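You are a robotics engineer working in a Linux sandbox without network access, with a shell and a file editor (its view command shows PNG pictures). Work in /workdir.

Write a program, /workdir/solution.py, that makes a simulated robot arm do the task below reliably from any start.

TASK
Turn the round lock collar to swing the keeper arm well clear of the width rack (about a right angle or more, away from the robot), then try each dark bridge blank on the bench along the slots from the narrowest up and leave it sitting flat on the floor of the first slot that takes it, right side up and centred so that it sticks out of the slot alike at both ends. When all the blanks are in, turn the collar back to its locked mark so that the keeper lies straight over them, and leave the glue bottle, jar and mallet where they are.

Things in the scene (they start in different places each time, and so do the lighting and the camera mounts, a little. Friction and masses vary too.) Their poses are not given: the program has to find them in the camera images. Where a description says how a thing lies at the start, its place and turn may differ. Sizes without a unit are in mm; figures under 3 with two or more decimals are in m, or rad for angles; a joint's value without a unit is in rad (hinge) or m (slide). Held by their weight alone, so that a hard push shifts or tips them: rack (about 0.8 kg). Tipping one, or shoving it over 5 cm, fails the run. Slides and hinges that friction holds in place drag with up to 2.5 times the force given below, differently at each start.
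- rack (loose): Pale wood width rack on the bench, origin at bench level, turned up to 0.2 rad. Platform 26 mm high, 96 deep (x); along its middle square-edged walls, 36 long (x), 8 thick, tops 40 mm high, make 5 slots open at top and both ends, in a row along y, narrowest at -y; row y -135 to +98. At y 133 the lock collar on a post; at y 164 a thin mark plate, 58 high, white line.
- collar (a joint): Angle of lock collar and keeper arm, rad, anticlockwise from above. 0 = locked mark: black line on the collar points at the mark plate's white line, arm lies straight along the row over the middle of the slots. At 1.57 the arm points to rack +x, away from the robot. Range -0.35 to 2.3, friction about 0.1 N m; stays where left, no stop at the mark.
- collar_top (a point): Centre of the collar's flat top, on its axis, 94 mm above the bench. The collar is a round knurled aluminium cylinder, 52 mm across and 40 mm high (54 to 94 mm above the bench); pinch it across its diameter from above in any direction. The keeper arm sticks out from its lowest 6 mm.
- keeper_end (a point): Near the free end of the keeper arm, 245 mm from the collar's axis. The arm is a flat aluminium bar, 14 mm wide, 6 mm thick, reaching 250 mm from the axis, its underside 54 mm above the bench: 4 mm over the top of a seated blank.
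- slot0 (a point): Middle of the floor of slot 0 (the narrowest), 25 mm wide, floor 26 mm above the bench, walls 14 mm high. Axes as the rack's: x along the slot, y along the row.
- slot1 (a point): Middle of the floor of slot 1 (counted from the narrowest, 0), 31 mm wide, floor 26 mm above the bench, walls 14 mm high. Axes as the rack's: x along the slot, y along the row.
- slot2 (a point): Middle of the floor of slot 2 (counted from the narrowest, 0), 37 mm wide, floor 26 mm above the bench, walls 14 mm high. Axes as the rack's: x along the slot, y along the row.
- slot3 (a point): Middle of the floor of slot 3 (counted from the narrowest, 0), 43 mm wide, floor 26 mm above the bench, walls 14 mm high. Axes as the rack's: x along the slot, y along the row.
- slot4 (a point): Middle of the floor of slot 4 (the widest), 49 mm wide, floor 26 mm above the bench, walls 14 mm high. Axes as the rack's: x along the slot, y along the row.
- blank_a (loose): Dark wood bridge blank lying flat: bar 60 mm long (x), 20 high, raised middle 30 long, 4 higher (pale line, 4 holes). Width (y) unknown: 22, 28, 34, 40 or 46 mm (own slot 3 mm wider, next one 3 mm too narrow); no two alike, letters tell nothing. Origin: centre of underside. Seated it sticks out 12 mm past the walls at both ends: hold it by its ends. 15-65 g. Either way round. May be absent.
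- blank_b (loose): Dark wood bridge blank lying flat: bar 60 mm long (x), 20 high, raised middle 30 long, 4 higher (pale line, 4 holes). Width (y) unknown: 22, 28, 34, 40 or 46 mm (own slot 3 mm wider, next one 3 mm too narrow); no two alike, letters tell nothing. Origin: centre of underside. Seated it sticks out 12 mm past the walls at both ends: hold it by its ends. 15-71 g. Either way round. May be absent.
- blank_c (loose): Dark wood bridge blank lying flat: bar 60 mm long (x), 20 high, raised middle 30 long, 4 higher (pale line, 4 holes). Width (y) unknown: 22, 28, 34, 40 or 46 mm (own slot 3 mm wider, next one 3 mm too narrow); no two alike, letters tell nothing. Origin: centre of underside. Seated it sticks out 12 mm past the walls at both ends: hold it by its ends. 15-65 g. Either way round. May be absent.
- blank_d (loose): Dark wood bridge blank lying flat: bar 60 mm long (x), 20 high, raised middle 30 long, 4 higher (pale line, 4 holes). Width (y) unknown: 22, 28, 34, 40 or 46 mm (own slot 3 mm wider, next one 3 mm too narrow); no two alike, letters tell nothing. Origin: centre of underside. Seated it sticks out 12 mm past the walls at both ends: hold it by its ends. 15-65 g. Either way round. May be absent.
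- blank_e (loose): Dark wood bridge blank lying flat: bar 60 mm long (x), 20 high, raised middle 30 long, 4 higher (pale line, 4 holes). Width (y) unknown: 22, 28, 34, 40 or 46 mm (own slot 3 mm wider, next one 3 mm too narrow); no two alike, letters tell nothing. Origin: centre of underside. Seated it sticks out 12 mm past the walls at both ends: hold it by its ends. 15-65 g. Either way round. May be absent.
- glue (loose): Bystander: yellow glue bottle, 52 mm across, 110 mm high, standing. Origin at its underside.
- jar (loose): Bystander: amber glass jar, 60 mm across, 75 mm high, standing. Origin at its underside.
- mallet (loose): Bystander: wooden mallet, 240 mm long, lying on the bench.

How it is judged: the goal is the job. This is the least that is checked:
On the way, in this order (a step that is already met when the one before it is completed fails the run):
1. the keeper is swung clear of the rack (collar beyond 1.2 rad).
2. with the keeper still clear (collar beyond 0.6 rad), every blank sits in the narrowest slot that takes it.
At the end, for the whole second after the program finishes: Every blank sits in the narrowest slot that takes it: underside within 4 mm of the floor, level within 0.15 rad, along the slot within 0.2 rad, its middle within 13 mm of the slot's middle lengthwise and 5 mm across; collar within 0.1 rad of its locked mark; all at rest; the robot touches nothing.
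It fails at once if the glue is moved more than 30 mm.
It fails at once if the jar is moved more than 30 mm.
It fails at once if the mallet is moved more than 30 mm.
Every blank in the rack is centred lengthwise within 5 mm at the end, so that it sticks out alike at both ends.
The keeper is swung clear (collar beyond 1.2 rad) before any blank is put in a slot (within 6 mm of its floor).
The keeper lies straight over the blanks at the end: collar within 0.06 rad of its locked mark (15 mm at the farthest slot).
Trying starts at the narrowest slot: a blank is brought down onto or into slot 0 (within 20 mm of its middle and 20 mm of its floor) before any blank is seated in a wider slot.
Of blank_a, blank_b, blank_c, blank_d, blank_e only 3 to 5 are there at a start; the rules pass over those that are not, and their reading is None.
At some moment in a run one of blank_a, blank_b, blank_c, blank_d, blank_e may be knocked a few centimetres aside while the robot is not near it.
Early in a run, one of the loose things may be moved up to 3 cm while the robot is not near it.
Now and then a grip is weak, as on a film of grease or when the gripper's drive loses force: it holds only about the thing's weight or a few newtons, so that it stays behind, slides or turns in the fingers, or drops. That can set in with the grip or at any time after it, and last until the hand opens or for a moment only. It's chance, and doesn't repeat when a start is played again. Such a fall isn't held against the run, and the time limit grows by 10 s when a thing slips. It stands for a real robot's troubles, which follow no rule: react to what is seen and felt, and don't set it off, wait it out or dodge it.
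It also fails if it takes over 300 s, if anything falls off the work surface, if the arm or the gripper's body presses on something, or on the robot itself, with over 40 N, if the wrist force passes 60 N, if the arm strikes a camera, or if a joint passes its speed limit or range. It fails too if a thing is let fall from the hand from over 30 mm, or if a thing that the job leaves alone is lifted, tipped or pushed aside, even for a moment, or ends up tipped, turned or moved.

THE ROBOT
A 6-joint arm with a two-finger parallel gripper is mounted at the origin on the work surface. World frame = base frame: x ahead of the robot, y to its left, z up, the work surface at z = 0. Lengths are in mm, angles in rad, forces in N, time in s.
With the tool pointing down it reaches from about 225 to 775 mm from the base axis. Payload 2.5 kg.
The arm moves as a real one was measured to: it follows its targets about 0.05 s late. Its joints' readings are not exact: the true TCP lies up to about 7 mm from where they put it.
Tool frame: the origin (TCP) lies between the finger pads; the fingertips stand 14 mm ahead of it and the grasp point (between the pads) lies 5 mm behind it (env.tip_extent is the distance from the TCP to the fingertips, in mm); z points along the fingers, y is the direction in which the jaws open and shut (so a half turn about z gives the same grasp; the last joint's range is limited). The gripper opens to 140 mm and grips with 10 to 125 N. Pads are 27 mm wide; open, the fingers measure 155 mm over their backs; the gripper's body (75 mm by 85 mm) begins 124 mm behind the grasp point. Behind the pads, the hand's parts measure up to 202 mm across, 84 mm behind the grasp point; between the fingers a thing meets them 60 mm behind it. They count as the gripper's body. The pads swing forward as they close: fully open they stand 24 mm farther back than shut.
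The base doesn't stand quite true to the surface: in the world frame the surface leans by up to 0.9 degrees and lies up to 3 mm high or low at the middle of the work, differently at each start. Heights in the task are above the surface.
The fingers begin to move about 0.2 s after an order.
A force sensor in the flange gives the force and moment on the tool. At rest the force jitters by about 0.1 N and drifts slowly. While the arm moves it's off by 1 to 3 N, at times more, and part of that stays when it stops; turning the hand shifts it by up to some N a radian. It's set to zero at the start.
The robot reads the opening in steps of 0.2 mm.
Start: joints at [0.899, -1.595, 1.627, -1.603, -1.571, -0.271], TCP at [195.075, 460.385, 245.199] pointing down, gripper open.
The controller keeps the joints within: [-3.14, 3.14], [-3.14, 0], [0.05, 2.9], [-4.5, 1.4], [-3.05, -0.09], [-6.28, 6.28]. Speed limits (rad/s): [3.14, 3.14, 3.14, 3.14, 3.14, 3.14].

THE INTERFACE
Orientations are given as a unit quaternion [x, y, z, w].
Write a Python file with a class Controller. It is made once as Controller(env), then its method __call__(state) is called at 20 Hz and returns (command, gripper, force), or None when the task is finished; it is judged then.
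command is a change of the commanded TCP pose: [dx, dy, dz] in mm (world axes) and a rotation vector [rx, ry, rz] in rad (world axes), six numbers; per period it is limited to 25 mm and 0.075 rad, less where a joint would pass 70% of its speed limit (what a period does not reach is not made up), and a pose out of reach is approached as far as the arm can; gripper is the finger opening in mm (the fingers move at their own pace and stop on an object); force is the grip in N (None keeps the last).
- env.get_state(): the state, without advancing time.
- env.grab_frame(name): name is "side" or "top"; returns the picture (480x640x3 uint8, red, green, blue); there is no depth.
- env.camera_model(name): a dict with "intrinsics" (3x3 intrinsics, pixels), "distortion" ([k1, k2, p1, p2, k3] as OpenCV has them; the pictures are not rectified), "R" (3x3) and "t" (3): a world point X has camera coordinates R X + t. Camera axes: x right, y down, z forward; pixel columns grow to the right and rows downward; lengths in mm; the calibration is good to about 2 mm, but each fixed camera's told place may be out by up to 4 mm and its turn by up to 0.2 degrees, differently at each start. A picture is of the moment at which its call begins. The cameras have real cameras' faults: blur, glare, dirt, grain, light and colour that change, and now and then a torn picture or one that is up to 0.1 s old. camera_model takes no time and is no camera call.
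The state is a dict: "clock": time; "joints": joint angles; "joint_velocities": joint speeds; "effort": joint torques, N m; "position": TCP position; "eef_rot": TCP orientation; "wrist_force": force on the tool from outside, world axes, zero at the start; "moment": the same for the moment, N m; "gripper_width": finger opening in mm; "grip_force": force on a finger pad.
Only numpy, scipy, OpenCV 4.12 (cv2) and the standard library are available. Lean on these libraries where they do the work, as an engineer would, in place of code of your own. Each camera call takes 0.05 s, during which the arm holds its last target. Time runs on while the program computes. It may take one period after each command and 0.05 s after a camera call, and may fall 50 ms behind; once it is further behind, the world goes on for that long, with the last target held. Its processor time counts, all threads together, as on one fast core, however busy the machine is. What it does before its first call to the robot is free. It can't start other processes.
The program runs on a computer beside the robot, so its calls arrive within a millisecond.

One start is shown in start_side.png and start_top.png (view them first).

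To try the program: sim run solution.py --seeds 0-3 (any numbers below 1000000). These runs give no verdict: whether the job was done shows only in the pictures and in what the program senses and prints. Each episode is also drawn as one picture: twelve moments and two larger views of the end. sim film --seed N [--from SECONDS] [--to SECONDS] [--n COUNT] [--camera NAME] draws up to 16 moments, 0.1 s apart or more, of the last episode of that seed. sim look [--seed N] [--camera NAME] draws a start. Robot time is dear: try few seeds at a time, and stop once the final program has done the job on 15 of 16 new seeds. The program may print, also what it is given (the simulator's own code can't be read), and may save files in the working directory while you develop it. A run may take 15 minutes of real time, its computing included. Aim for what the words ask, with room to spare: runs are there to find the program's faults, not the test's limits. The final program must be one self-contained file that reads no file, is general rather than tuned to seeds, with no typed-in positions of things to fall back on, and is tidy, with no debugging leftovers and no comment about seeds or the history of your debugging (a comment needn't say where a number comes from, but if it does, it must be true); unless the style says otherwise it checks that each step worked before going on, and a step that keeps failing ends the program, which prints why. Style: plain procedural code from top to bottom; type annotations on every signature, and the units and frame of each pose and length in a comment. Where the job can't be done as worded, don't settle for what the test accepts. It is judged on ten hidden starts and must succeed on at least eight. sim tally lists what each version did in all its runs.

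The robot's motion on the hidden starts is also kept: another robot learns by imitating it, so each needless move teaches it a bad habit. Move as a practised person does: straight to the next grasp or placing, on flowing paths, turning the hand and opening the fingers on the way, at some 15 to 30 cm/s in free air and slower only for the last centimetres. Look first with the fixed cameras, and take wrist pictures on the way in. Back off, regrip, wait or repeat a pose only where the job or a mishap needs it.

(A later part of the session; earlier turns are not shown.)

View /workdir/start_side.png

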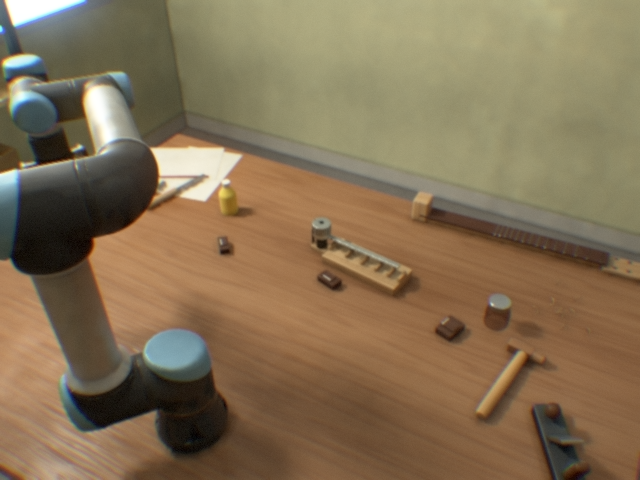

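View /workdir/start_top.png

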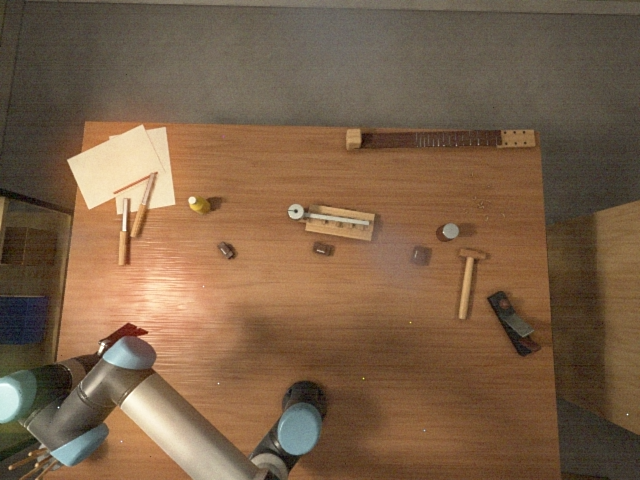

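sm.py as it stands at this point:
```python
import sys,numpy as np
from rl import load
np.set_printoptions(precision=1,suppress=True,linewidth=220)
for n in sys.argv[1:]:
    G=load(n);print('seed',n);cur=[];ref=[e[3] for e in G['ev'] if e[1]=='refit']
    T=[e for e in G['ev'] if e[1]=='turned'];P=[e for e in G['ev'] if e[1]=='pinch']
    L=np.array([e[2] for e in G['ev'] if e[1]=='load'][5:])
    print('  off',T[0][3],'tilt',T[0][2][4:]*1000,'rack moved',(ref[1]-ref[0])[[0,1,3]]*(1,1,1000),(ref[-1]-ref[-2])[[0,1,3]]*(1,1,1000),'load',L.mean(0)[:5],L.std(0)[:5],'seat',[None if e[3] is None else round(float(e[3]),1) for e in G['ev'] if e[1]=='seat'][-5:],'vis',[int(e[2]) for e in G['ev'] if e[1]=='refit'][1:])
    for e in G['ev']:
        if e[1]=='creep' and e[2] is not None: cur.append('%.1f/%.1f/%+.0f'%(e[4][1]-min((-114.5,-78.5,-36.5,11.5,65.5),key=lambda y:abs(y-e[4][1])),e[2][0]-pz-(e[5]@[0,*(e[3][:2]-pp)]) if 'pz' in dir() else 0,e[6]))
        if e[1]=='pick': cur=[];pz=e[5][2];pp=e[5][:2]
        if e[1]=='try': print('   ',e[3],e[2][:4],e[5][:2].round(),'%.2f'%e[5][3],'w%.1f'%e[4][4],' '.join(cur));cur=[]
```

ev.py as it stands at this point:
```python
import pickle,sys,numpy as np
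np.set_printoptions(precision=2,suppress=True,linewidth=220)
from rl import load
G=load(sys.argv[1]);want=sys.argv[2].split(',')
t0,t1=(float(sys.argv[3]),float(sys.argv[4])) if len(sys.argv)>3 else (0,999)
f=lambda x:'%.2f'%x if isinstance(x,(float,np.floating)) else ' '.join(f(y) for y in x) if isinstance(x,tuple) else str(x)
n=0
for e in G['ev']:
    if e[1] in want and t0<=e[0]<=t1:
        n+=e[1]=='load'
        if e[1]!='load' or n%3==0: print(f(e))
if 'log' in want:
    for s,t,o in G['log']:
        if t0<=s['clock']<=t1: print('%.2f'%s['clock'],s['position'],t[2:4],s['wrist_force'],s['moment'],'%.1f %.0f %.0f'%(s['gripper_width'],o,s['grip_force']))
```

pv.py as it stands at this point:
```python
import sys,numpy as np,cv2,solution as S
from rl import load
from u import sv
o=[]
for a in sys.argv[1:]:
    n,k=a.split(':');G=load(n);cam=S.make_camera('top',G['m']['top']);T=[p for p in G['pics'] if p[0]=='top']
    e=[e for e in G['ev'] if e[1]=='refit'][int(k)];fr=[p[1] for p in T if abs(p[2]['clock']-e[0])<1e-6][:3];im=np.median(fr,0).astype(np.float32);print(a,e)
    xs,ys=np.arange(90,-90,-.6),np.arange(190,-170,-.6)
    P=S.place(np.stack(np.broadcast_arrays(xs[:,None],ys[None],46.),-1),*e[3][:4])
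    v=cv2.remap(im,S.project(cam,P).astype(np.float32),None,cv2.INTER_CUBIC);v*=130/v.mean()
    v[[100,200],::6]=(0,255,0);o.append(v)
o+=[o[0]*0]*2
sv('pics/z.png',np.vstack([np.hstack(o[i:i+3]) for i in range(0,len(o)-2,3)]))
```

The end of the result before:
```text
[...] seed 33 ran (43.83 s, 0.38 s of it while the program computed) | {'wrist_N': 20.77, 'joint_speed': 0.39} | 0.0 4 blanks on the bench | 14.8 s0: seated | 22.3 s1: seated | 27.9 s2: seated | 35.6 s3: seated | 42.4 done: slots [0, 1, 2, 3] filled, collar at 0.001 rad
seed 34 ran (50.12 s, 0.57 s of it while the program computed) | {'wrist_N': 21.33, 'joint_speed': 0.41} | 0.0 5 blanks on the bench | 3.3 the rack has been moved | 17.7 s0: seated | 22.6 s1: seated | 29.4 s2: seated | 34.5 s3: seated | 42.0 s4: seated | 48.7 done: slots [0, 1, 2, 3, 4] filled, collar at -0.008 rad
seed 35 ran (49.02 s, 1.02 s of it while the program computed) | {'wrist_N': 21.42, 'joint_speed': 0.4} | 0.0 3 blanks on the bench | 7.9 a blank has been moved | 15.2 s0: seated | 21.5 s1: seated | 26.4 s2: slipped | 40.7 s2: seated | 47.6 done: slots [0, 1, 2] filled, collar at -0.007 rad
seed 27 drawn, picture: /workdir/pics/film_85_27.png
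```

```bash
cd /workdir && export OMP_NUM_THREADS=1 OPENBLAS_NUM_THREADS=1; python3 sm.py 27 28 29 30 31 32 33 34 35; python3 ev.py 32 seat,fblank,onrack,pick,refit,creep,in 30 60|cut -c1-180; python3 ev.py 32 log 52 54; python3 ev.py 29 seat 50 90; python3 ev.py 31 seat,onrack,pick,creep 30 70|cut -c1-180; python3 pv.py 29:-4 29:-3 29:-2 32:4 32:5 31:6
```

View /workdir/pics/z.png

View /workdir/pics/film_85_32.png

```text
seed 27
  off [0. 0.] tilt [  7.9 -21.4] rack moved [ 13.6 -16.2  -4.6] [ 0.   0.1 -2.1] load [ 0.  -1.2 18.6 -0.4 -0.2] [2.4 2.6 2.8 0.5 0.7] seat [0.3, -0.1, -0.3, -0.2, 0.1] vis [1, 1, 1, 1, 1]
    0 seat [ 380. -265.] -0.50 w20.4 0.0/30.5/-3
    1 seat [442. 174.] -1.59 w29.7 0.0/40.7/+17 -2.2/27.6/-2
    2 seat [474. -27.] -0.32 w31.1 0.0/26.8/-3
seed 28
  off [0. 0.] tilt [  3.3 -20. ] rack moved [ 0.3  0.6 -2.6] [-0.3  0.1 -1.1] load [-0.3 -0.2 18.7 -0.5 -0.2] [2.3 0.7 2.8 0.5 0.7] seat [0.8, -0.2, -3.2, 1.4, 1.1] vis [1, 1, 1, 1, 1, 1]
    0 seat [ 405. -179.] 0.31 w20.4 0.0/29.2/+6
    1 seat [489. 381.] -0.12 w26.5 0.0/25.5/-9
    2 seat [534. -98.] -1.39 w34.5 0.0/40.8/+17 -2.2/27.7/-8
    3 seat [490.  21.] -1.58 w37.9 0.0/40.7/+20 -2.2/27.6/-14
    4 seat [500. 161.] -1.02 w43.0 0.0/40.0/+27 -2.2/26.9/-16
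seed 29
  off [0. 0.] tilt [8.3 1.5] rack moved [-0.  -0.3  1. ] [-0.3  0.3  1.6] load [-0.3 -0.1 18.6 -0.7 -0.2] [1.8 1.1 3.2 0.7 0.7] seat [-1.1, -0.2, 0.3, -0.7, -0.0] vis [1, 1, 1, 1, 1, 1, 1, 1, 1, 1]
    0 slip [ 458. -284.] 0.77 w22.8 0.0/39.6/+23
    0 seat [ 458. -283.] 0.78 w22.9 0.0/39.8/+17 -2.2/26.4/+6
    1 slip [525. -41.] -0.08 w31.6 0.0/40.7/+5
    1 too  [525. -40.] -0.06 w31.8 0.0/40.9/-2
    2 seat [525. -40.] -0.06 w31.8 0.0/26.7/-1
    1 too  [521.  75.] 1.47 w36.9 0.0/41.9/+2
    3 seat [521.  75.] 1.47 w36.9 0.0/27.7/+0
seed 30
  off [0. 0.] tilt [12.7 -8. ] rack moved [-0.  -0.1 -0.4] [-0.  -0.   2.3] load [-0.1 -0.3 18.7 -0.6 -0.2] [1.8 1.2 2.8 0.4 0.5] seat [-0.8, -1.2, -0.3, -0.3, -1.0] vis [1, 1, 1, 1, 1]
    0 too  [351. 291.] 1.56 w24.5 0.0/43.8/+3 -2.2/43.6/-15 2.2/43.9/+15 0.0/43.7/-4
    1 seat [351. 291.] 1.56 w24.5 0.0/30.2/+6
    0 too  [460. -20.] 0.12 w32.7 0.0/41.1/+3
    2 seat [460. -20.] 0.12 w32.7 0.0/27.4/+2
    0 too  [571. 136.] 0.59 w37.3 0.0/40.4/+0
    3 seat [571. 136.] 0.59 w37.3 0.0/26.7/+12
    0 too  [ 454. -362.] 1.09 w44.6 0.0/47.6/+31
    4 seat [ 454. -362.] 1.09 w44.6 0.0/27.9/+8
seed 31
  off [0. 0.] tilt [ -6.2 -30.3] rack moved [-0.1 -0.  -2.6] [-0.3  0.3  2.8] load [-0.4  0.7 18.7 -0.6 -0.5] [2.4 1.4 2.8 0.6 0.8] seat [-0.7, -2.2, -0.1, 0.1, -0.1] vis [1, 1, 1, 1, 1, 1, 1, 1, 1, 1, 1]
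    0 seat [ 562. -152.] -1.38 w22.3 0.0/41.3/+12 -2.2/29.0/-10
    1 seat [488. 177.] -0.87 w27.0 0.0/26.2/-5
    2 seat [ 491. -318.] 0.07 w34.5 0.0/29.2/+2
    3 seat [565. 324.] 0.16 w37.0 0.0/24.2/-6
    4 slip [500. -39.] 0.99 w46.0 0.0/40.6/+70
    1 seat [ 687. -183.] 0.04 w27.4 0.0/14.0/+21 -2.2/0.2/-0
    4 seat [500. -40.] 0.99 w45.9 0.0/40.7/-19 2.2/27.8/+17
seed 32
  off [0. 0.] tilt [ 12.5 -13.8] rack moved [1.3 0.5 5.7] [-0.   0.  -0.5] load [-0.4 -0.1 18.8 -0.5 -0.3] [1.6 0.6 2.7 0.4 0.5] seat [-0.1, inf, 0.6, -0.6, 0.7] vis [1, 1, 1, 1, 1, 1]
    0 seat [525. 200.] -0.36 w19.9 0.0/28.0/-11
    1 seat [444. -83.] 1.07 w27.8 0.0/27.6/+7
    2 too  [ 381. -378.] 0.70 w45.8 0.0/40.5/+18
    3 too  [ 381. -378.] 0.70 w45.8 0.1/40.7/+24
    4 seat [ 381. -378.] 0.70 w45.8 0.1/26.7/+12
seed 33
  off [0. 0.] tilt [22.5  5.9] rack moved [-0.  -0.1  0. ] [-0.   0.3  1.3] load [-0.2 -0.1 18.9 -0.6  0.2] [1.4 0.6 2.5 0.5 0.5] seat [-0.1, -0.3, -0.2, 0.8, 0.5] vis [1, 1, 1, 1, 1]
    0 seat [ 422. -260.] 0.65 w21.9 0.0/28.4/+1
    1 seat [481. 313.] 0.57 w27.2 0.0/22.8/-8
    2 seat [466.  45.] -0.67 w34.0 0.0/24.9/-1
    3 seat [ 353. -371.] -0.92 w42.3 0.0/37.4/+20 -2.2/23.7/+0
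seed 34
  off [0. 0.] tilt [26.2 -0.7] rack moved [-12.1  13.4  -0.9] [0.1 0.9 3.6] load [-0.3 -0.1 19.1 -0.4 -0. ] [1.8 0.8 2.1 0.3 0.4] seat [0.2, 1.7, -1.1, -1.5, 1.6] vis [1, 1, 1, 1, 1, 1, 1]
    0 seat [473.  83.] 1.40 w20.4 0.0/26.5/+4
    1 seat [ 437. -183.] 0.01 w26.3 0.0/26.1/-1
    2 seat [ 373. -263.] -0.99 w35.0 0.0/25.3/+11
    3 seat [434. -48.] -0.35 w39.9 0.0/26.1/-6
    4 seat [437. 378.] 0.16 w43.4 0.0/39.3/+26 -2.2/25.6/-9
seed 35
  off [0. 0.] tilt [ 19.3 -11.6] rack moved [-0.3  0.2 -2.1] [ 0.1 -0.2  2.9] load [-0.4  0.  18.9 -0.4 -0.3] [1.6 0.5 2.4 0.4 0.5] seat [None, None, -0.4, -0.3, -1.0] vis [1, 1, 1, 1, 1, 1]
    0 seat [526. 205.] 0.21 w19.8 0.0/25.1/-7
    1 seat [535.  33.] 1.33 w25.7 0.0/26.3/+7
    2 slip [ 545. -156.] -1.11 w33.6 0.0/40.0/-47
    2 seat [ 546. -156.] -1.12 w32.6 0.0/26.9/-4
30.82 in follow_rack
31.23 in follow_rack
31.23 in pinch_collar
35.02 in travel
36.33 refit True [590.89 -21.73   0.    -0.07]
36.33 seat 4 -0.17
36.33 seat 1 inf
36.33 seat 0 0.97
36.33 in turn_collar
36.33 in travel
37.42 in follow_rack
37.83 in follow_rack
37.83 in pinch_collar
41.62 in follow_rack
41.62 in travel
44.27 refit True [590.89 -21.58   0.    -0.07]
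44.27 seat 4 -0.07
44.27 seat 1 inf
44.27 seat 0 0.63
44.27 fblank there [ 611.11 -395.59    0.      3.41   24.12    1.49   -1.56    8.88    1.72]
44.27 in pick_up
44.27 in travel
48.84 fblank moved [ 610.03 -396.42    0.      3.38   24.12    1.49   -1.56    8.88    1.72]
49.47 in travel
50.32 fblank there [ 610.03 -396.42    0.      3.38   24.12    1.49   -1.56    8.88    1.72]
50.82 refit True [590.87 -21.57   0.    -0.07]
50.82 seat 4 -0.63
50.82 seat 0 0.71
51.07 pick True [ 610.03 -396.42    0.      3.38   24.12    1.49   -1.56    8.88    1.72] [0. 1. 0. 0. 0.] [ 613.15 -406.19   24.52    0.24    0.      0.  ]
51.07 in try_slot
51.07 in travel
53.17 in creep_down
52.02 [ 607.98 -340.61  113.64] [111.92   0.14] [ 0.01  0.87 -2.68] [ 0.01 -0.01 -0.03] 57.9 44 40
52.07 [ 607.   -327.18  112.79] [110.48   0.13] [ 0.64  0.72 -1.84] [ 0.01 -0.02 -0.02] 57.9 44 40
52.12 [ 605.97 -313.81  111.5 ] [109.04   0.12] [ 1.    0.84 -2.53] [ 0.01 -0.03 -0.02] 57.9 44 40
52.17 [ 604.91 -300.48  110.03] [107.59   0.1 ] [ 1.41  0.33 -2.9 ] [ 0.01 -0.02 -0.03] 57.9 44 40
52.22 [ 603.88 -287.17  108.56] [106.15   0.09] [ 1.63  0.54 -2.61] [-0.   -0.02 -0.03] 57.9 44 40
52.27 [ 602.85 -273.87  107.11] [104.7    0.08] [ 0.68 -0.46 -2.82] [ 0.01 -0.03 -0.02] 57.9 44 40
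52.32 [ 601.82 -260.57  105.65] [103.26   0.06] [ 1.49 -0.2  -3.51] [-0.   -0.02 -0.02] 57.9 44 40
52.37 [ 600.79 -247.28  104.21] [101.82   0.05] [ 0.63 -0.15 -2.54] [ 0.01 -0.03 -0.02] 57.9 44 40
52.42 [ 599.77 -233.98  102.77] [100.37   0.03] [ 1.95 -1.6  -2.66] [ 0.01 -0.03 -0.03] 57.9 44 40
52.47 [ 598.75 -220.69  101.34] [98.93  0.02] [ 0.95 -0.4  -2.98] [ 0.01 -0.03 -0.03] 57.9 44 40
52.52 [ 597.72 -207.39   99.9 ] [97.49  0.01] [ 1.18 -0.35 -2.75] [ 0.02 -0.03 -0.02] 57.9 44 40
52.57 [ 596.69 -194.1    98.44] [96.04 -0.01] [ 1.2  -0.63 -3.19] [ 0.   -0.03 -0.02] 57.9 44 40
52.62 [ 595.66 -180.8    97.01] [94.67 -0.02] [ 1.63 -0.99 -3.44] [ 0.01 -0.03 -0.03] 57.9 44 40
52.67 [ 594.65 -167.64   95.59] [93.45 -0.03] [ 0.04 -1.32 -3.76] [ 0.07 -0.02 -0.03] 57.9 44 40
52.72 [ 593.68 -155.17   94.24] [92.35 -0.04] [ 1.2   1.17 -3.1 ] [ 0.17 -0.01 -0.03] 57.9 44 40
52.77 [ 592.81 -144.     93.03] [91.23 -0.05] [ 1.26  0.54 -3.11] [ 0.17 -0.01 -0.03] 57.9 44 40
52.82 [ 592.08 -134.28   91.94] [89.65 -0.06] [ 1.4   0.43 -3.35] [ 0.17 -0.01 -0.01] 57.9 44 40
52.87 [ 591.48 -126.04   90.76] [87.05 -0.06] [ 0.35  0.7  -1.98] [ 0.18 -0.03 -0.02] 57.9 44 40
52.92 [ 591.02 -119.37   89.09] [83.2  -0.06] [ 0.7   1.39 -2.7 ] [ 0.21 -0.03 -0.02] 57.9 44 40
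52.97 [ 590.72 -114.52   86.43] [77.98 -0.07] [ 0.45  1.71 -1.83] [ 0.22 -0.02 -0.02] 57.9 44 40
53.02 [ 590.53 -111.47   82.49] [73.76 -0.07] [ 0.66  1.11 -2.27] [ 0.18 -0.03 -0.03] 57.9 44 40
53.07 [ 590.29 -109.83   77.58] [70.96 -0.07] [ 0.79  0.59 -3.81] [ 0.14 -0.01 -0.02] 57.9 44 40
53.12 [ 590.04 -109.2    73.29] [69.53 -0.07] [-4.6   1.07 34.96] [ 0.08  1.77 -0.06] 57.9 44 45
53.17 [ 590.52 -109.33   72.48] [68.83 -0.07] [-19.7    7.89  55.1 ] [ 2.36  7.59 -0.32] 57.9 44 45
53.22 [ 590.73 -109.37   72.31] [68.83 -0.07] [-21.52   8.98  57.47] [ 2.57  7.97 -0.32] 57.9 44 46
50.33 seat 0 0.48
50.33 seat 2 0.20
62.38 seat 0 inf
62.38 seat 3 -1.06
62.38 seat 2 -0.23
70.28 seat 0 0.34
70.28 seat 3 -0.73
70.28 seat 2 -0.01
30.67 seat 0 -3.00
30.67 seat 1 -0.15
30.67 seat 2 -0.23
30.92 pick True [567.42 323.71   0.     3.31  36.97   0.    -0.93 -13.8   -2.71] [0. 0. 0. 1. 0.] [565.46 323.83  23.54   0.16   0.     0.  ]
34.87 creep 49.25 [-7.84  2.14 16.49  0.77  2.69 -0.05] True [664.41 -92.22  48.3   -0.01   0.     0.  ] [ 1.39 11.52] [-3.21  0.01 -0.  ] -5.78
37.17 seat 0 -2.04
37.17 seat 3 0.73
37.17 seat 1 -0.08
37.17 seat 2 -0.06
37.42 pick True [503.18 -36.02   0.     4.13  45.96  -0.13  -1.13 -14.46  -3.18] [0. 0. 0. 0. 1.] [499.85 -38.8   22.89   0.99   0.     0.  ]
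39.92 creep 65.72 [ 0.04  0.91  0.78  0.37 -0.05 -0.01] False [665.11 -37.87  63.78  -0.01   0.     0.  ] [ 1.26 65.52] [-2.66  0.01  0.  ] 70.15
43.57 creep 23.26 [-4.5   1.61 10.74  0.49  1.57 -0.02] True [500.43 -39.19  23.     0.99   0.     0.  ] [-163.33   62.25] [-2.66  0.01  0.  ] -5.22
46.62 seat 0 -2.02
46.62 seat 3 0.18
46.62 seat 1 inf
46.62 seat 2 0.05
46.62 onrack True [ 687.   -179.01   26.     -0.01   27.4    -0.     -1.1     0.      0.  ] [ 22.22 -78.5 ]
52.85 creep 60.26 [ 2.28  0.35  2.32  0.07 -0.92  0.01] True [ 683.66 -183.53   57.86   -0.01    0.      0.  ] [ 22.24 -79.18] [-2.66  0.01  0.  ] 5.59
53.10 seat 0 None
53.10 seat 3 None
53.10 seat 2 None
53.65 pick False [ 687.   -179.01   26.     -0.01   27.4    -0.     -1.1     0.      0.  ] [0. 1. 0. 0. 0.] [ 683.66 -183.53   63.26   -0.01    0.      0.  ]
57.10 seat 0 -1.90
57.10 seat 3 0.03
57.10 seat 2 -0.48
57.10 onrack True [ 690.75 -178.7    26.      0.04   27.4    -0.     -1.1     0.      0.  ] [ 25.88 -77.87]
63.95 creep None [ 687.46 -183.21   50.91    0.04    0.      0.  ] [ 25.94 -78.55] [-2.66  0.01  0.  ] None
64.00 seat 0 None
64.00 seat 3 None
64.00 seat 2 None
64.25 pick True [ 690.75 -178.7    26.      0.04   27.4    -0.     -1.1     0.      0.  ] [0. 1. 0. 0. 0.] [ 687.46 -183.21   50.91    0.04    0.      0.  ]
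65.45 creep 64.63 [-2.89  0.61  8.44  0.43  1.04  0.05] True [ 664.09 -182.61   64.     -0.01    0.      0.  ] [  1.35 -78.48] [-2.66  0.01  0.  ] 20.50
66.80 creep 50.80 [-4.45  1.68 10.01  0.62  1.46  0.01] True [ 664.07 -184.82   50.23   -0.01    0.      0.  ] [  1.35 -80.68] [-2.66  0.01  0.  ] -0.49
69.20 seat 0 -2.26
69.20 seat 3 0.29
69.20 seat 1 0.35
69.20 seat 2 -0.26
69.45 pick True [503.57 -36.9    0.     4.13  45.93  -0.15  -1.14 -14.3   -2.59] [0. 0. 0. 0. 1.] [500.23 -39.69  22.9    0.99   0.     0.  ]
29:-4 (50.325, 'refit', True, array([ 6.37726346e+02,  3.68198241e+01,  0.00000000e+00, -8.77313031e-02]))
29:-3 (62.375, 'refit', True, array([ 6.37596103e+02,  3.66605181e+01,  0.00000000e+00, -8.47578944e-02]))
29:-2 (70.275, 'refit', True, array([ 6.37435530e+02,  3.64241832e+01,  0.00000000e+00, -8.15039157e-02]))
32:4 (36.325, 'refit', True, array([ 5.90888580e+02, -2.17310745e+01,  0.00000000e+00, -6.73640635e-02]))
32:5 (44.275, 'refit', True, array([ 5.90887670e+02, -2.15819626e+01,  0.00000000e+00, -6.67455794e-02]))
31:6 (46.6167, 'refit', True, array([ 6.65734806e+02, -1.00247706e+02,  0.00000000e+00, -1.22095769e-02]))
```

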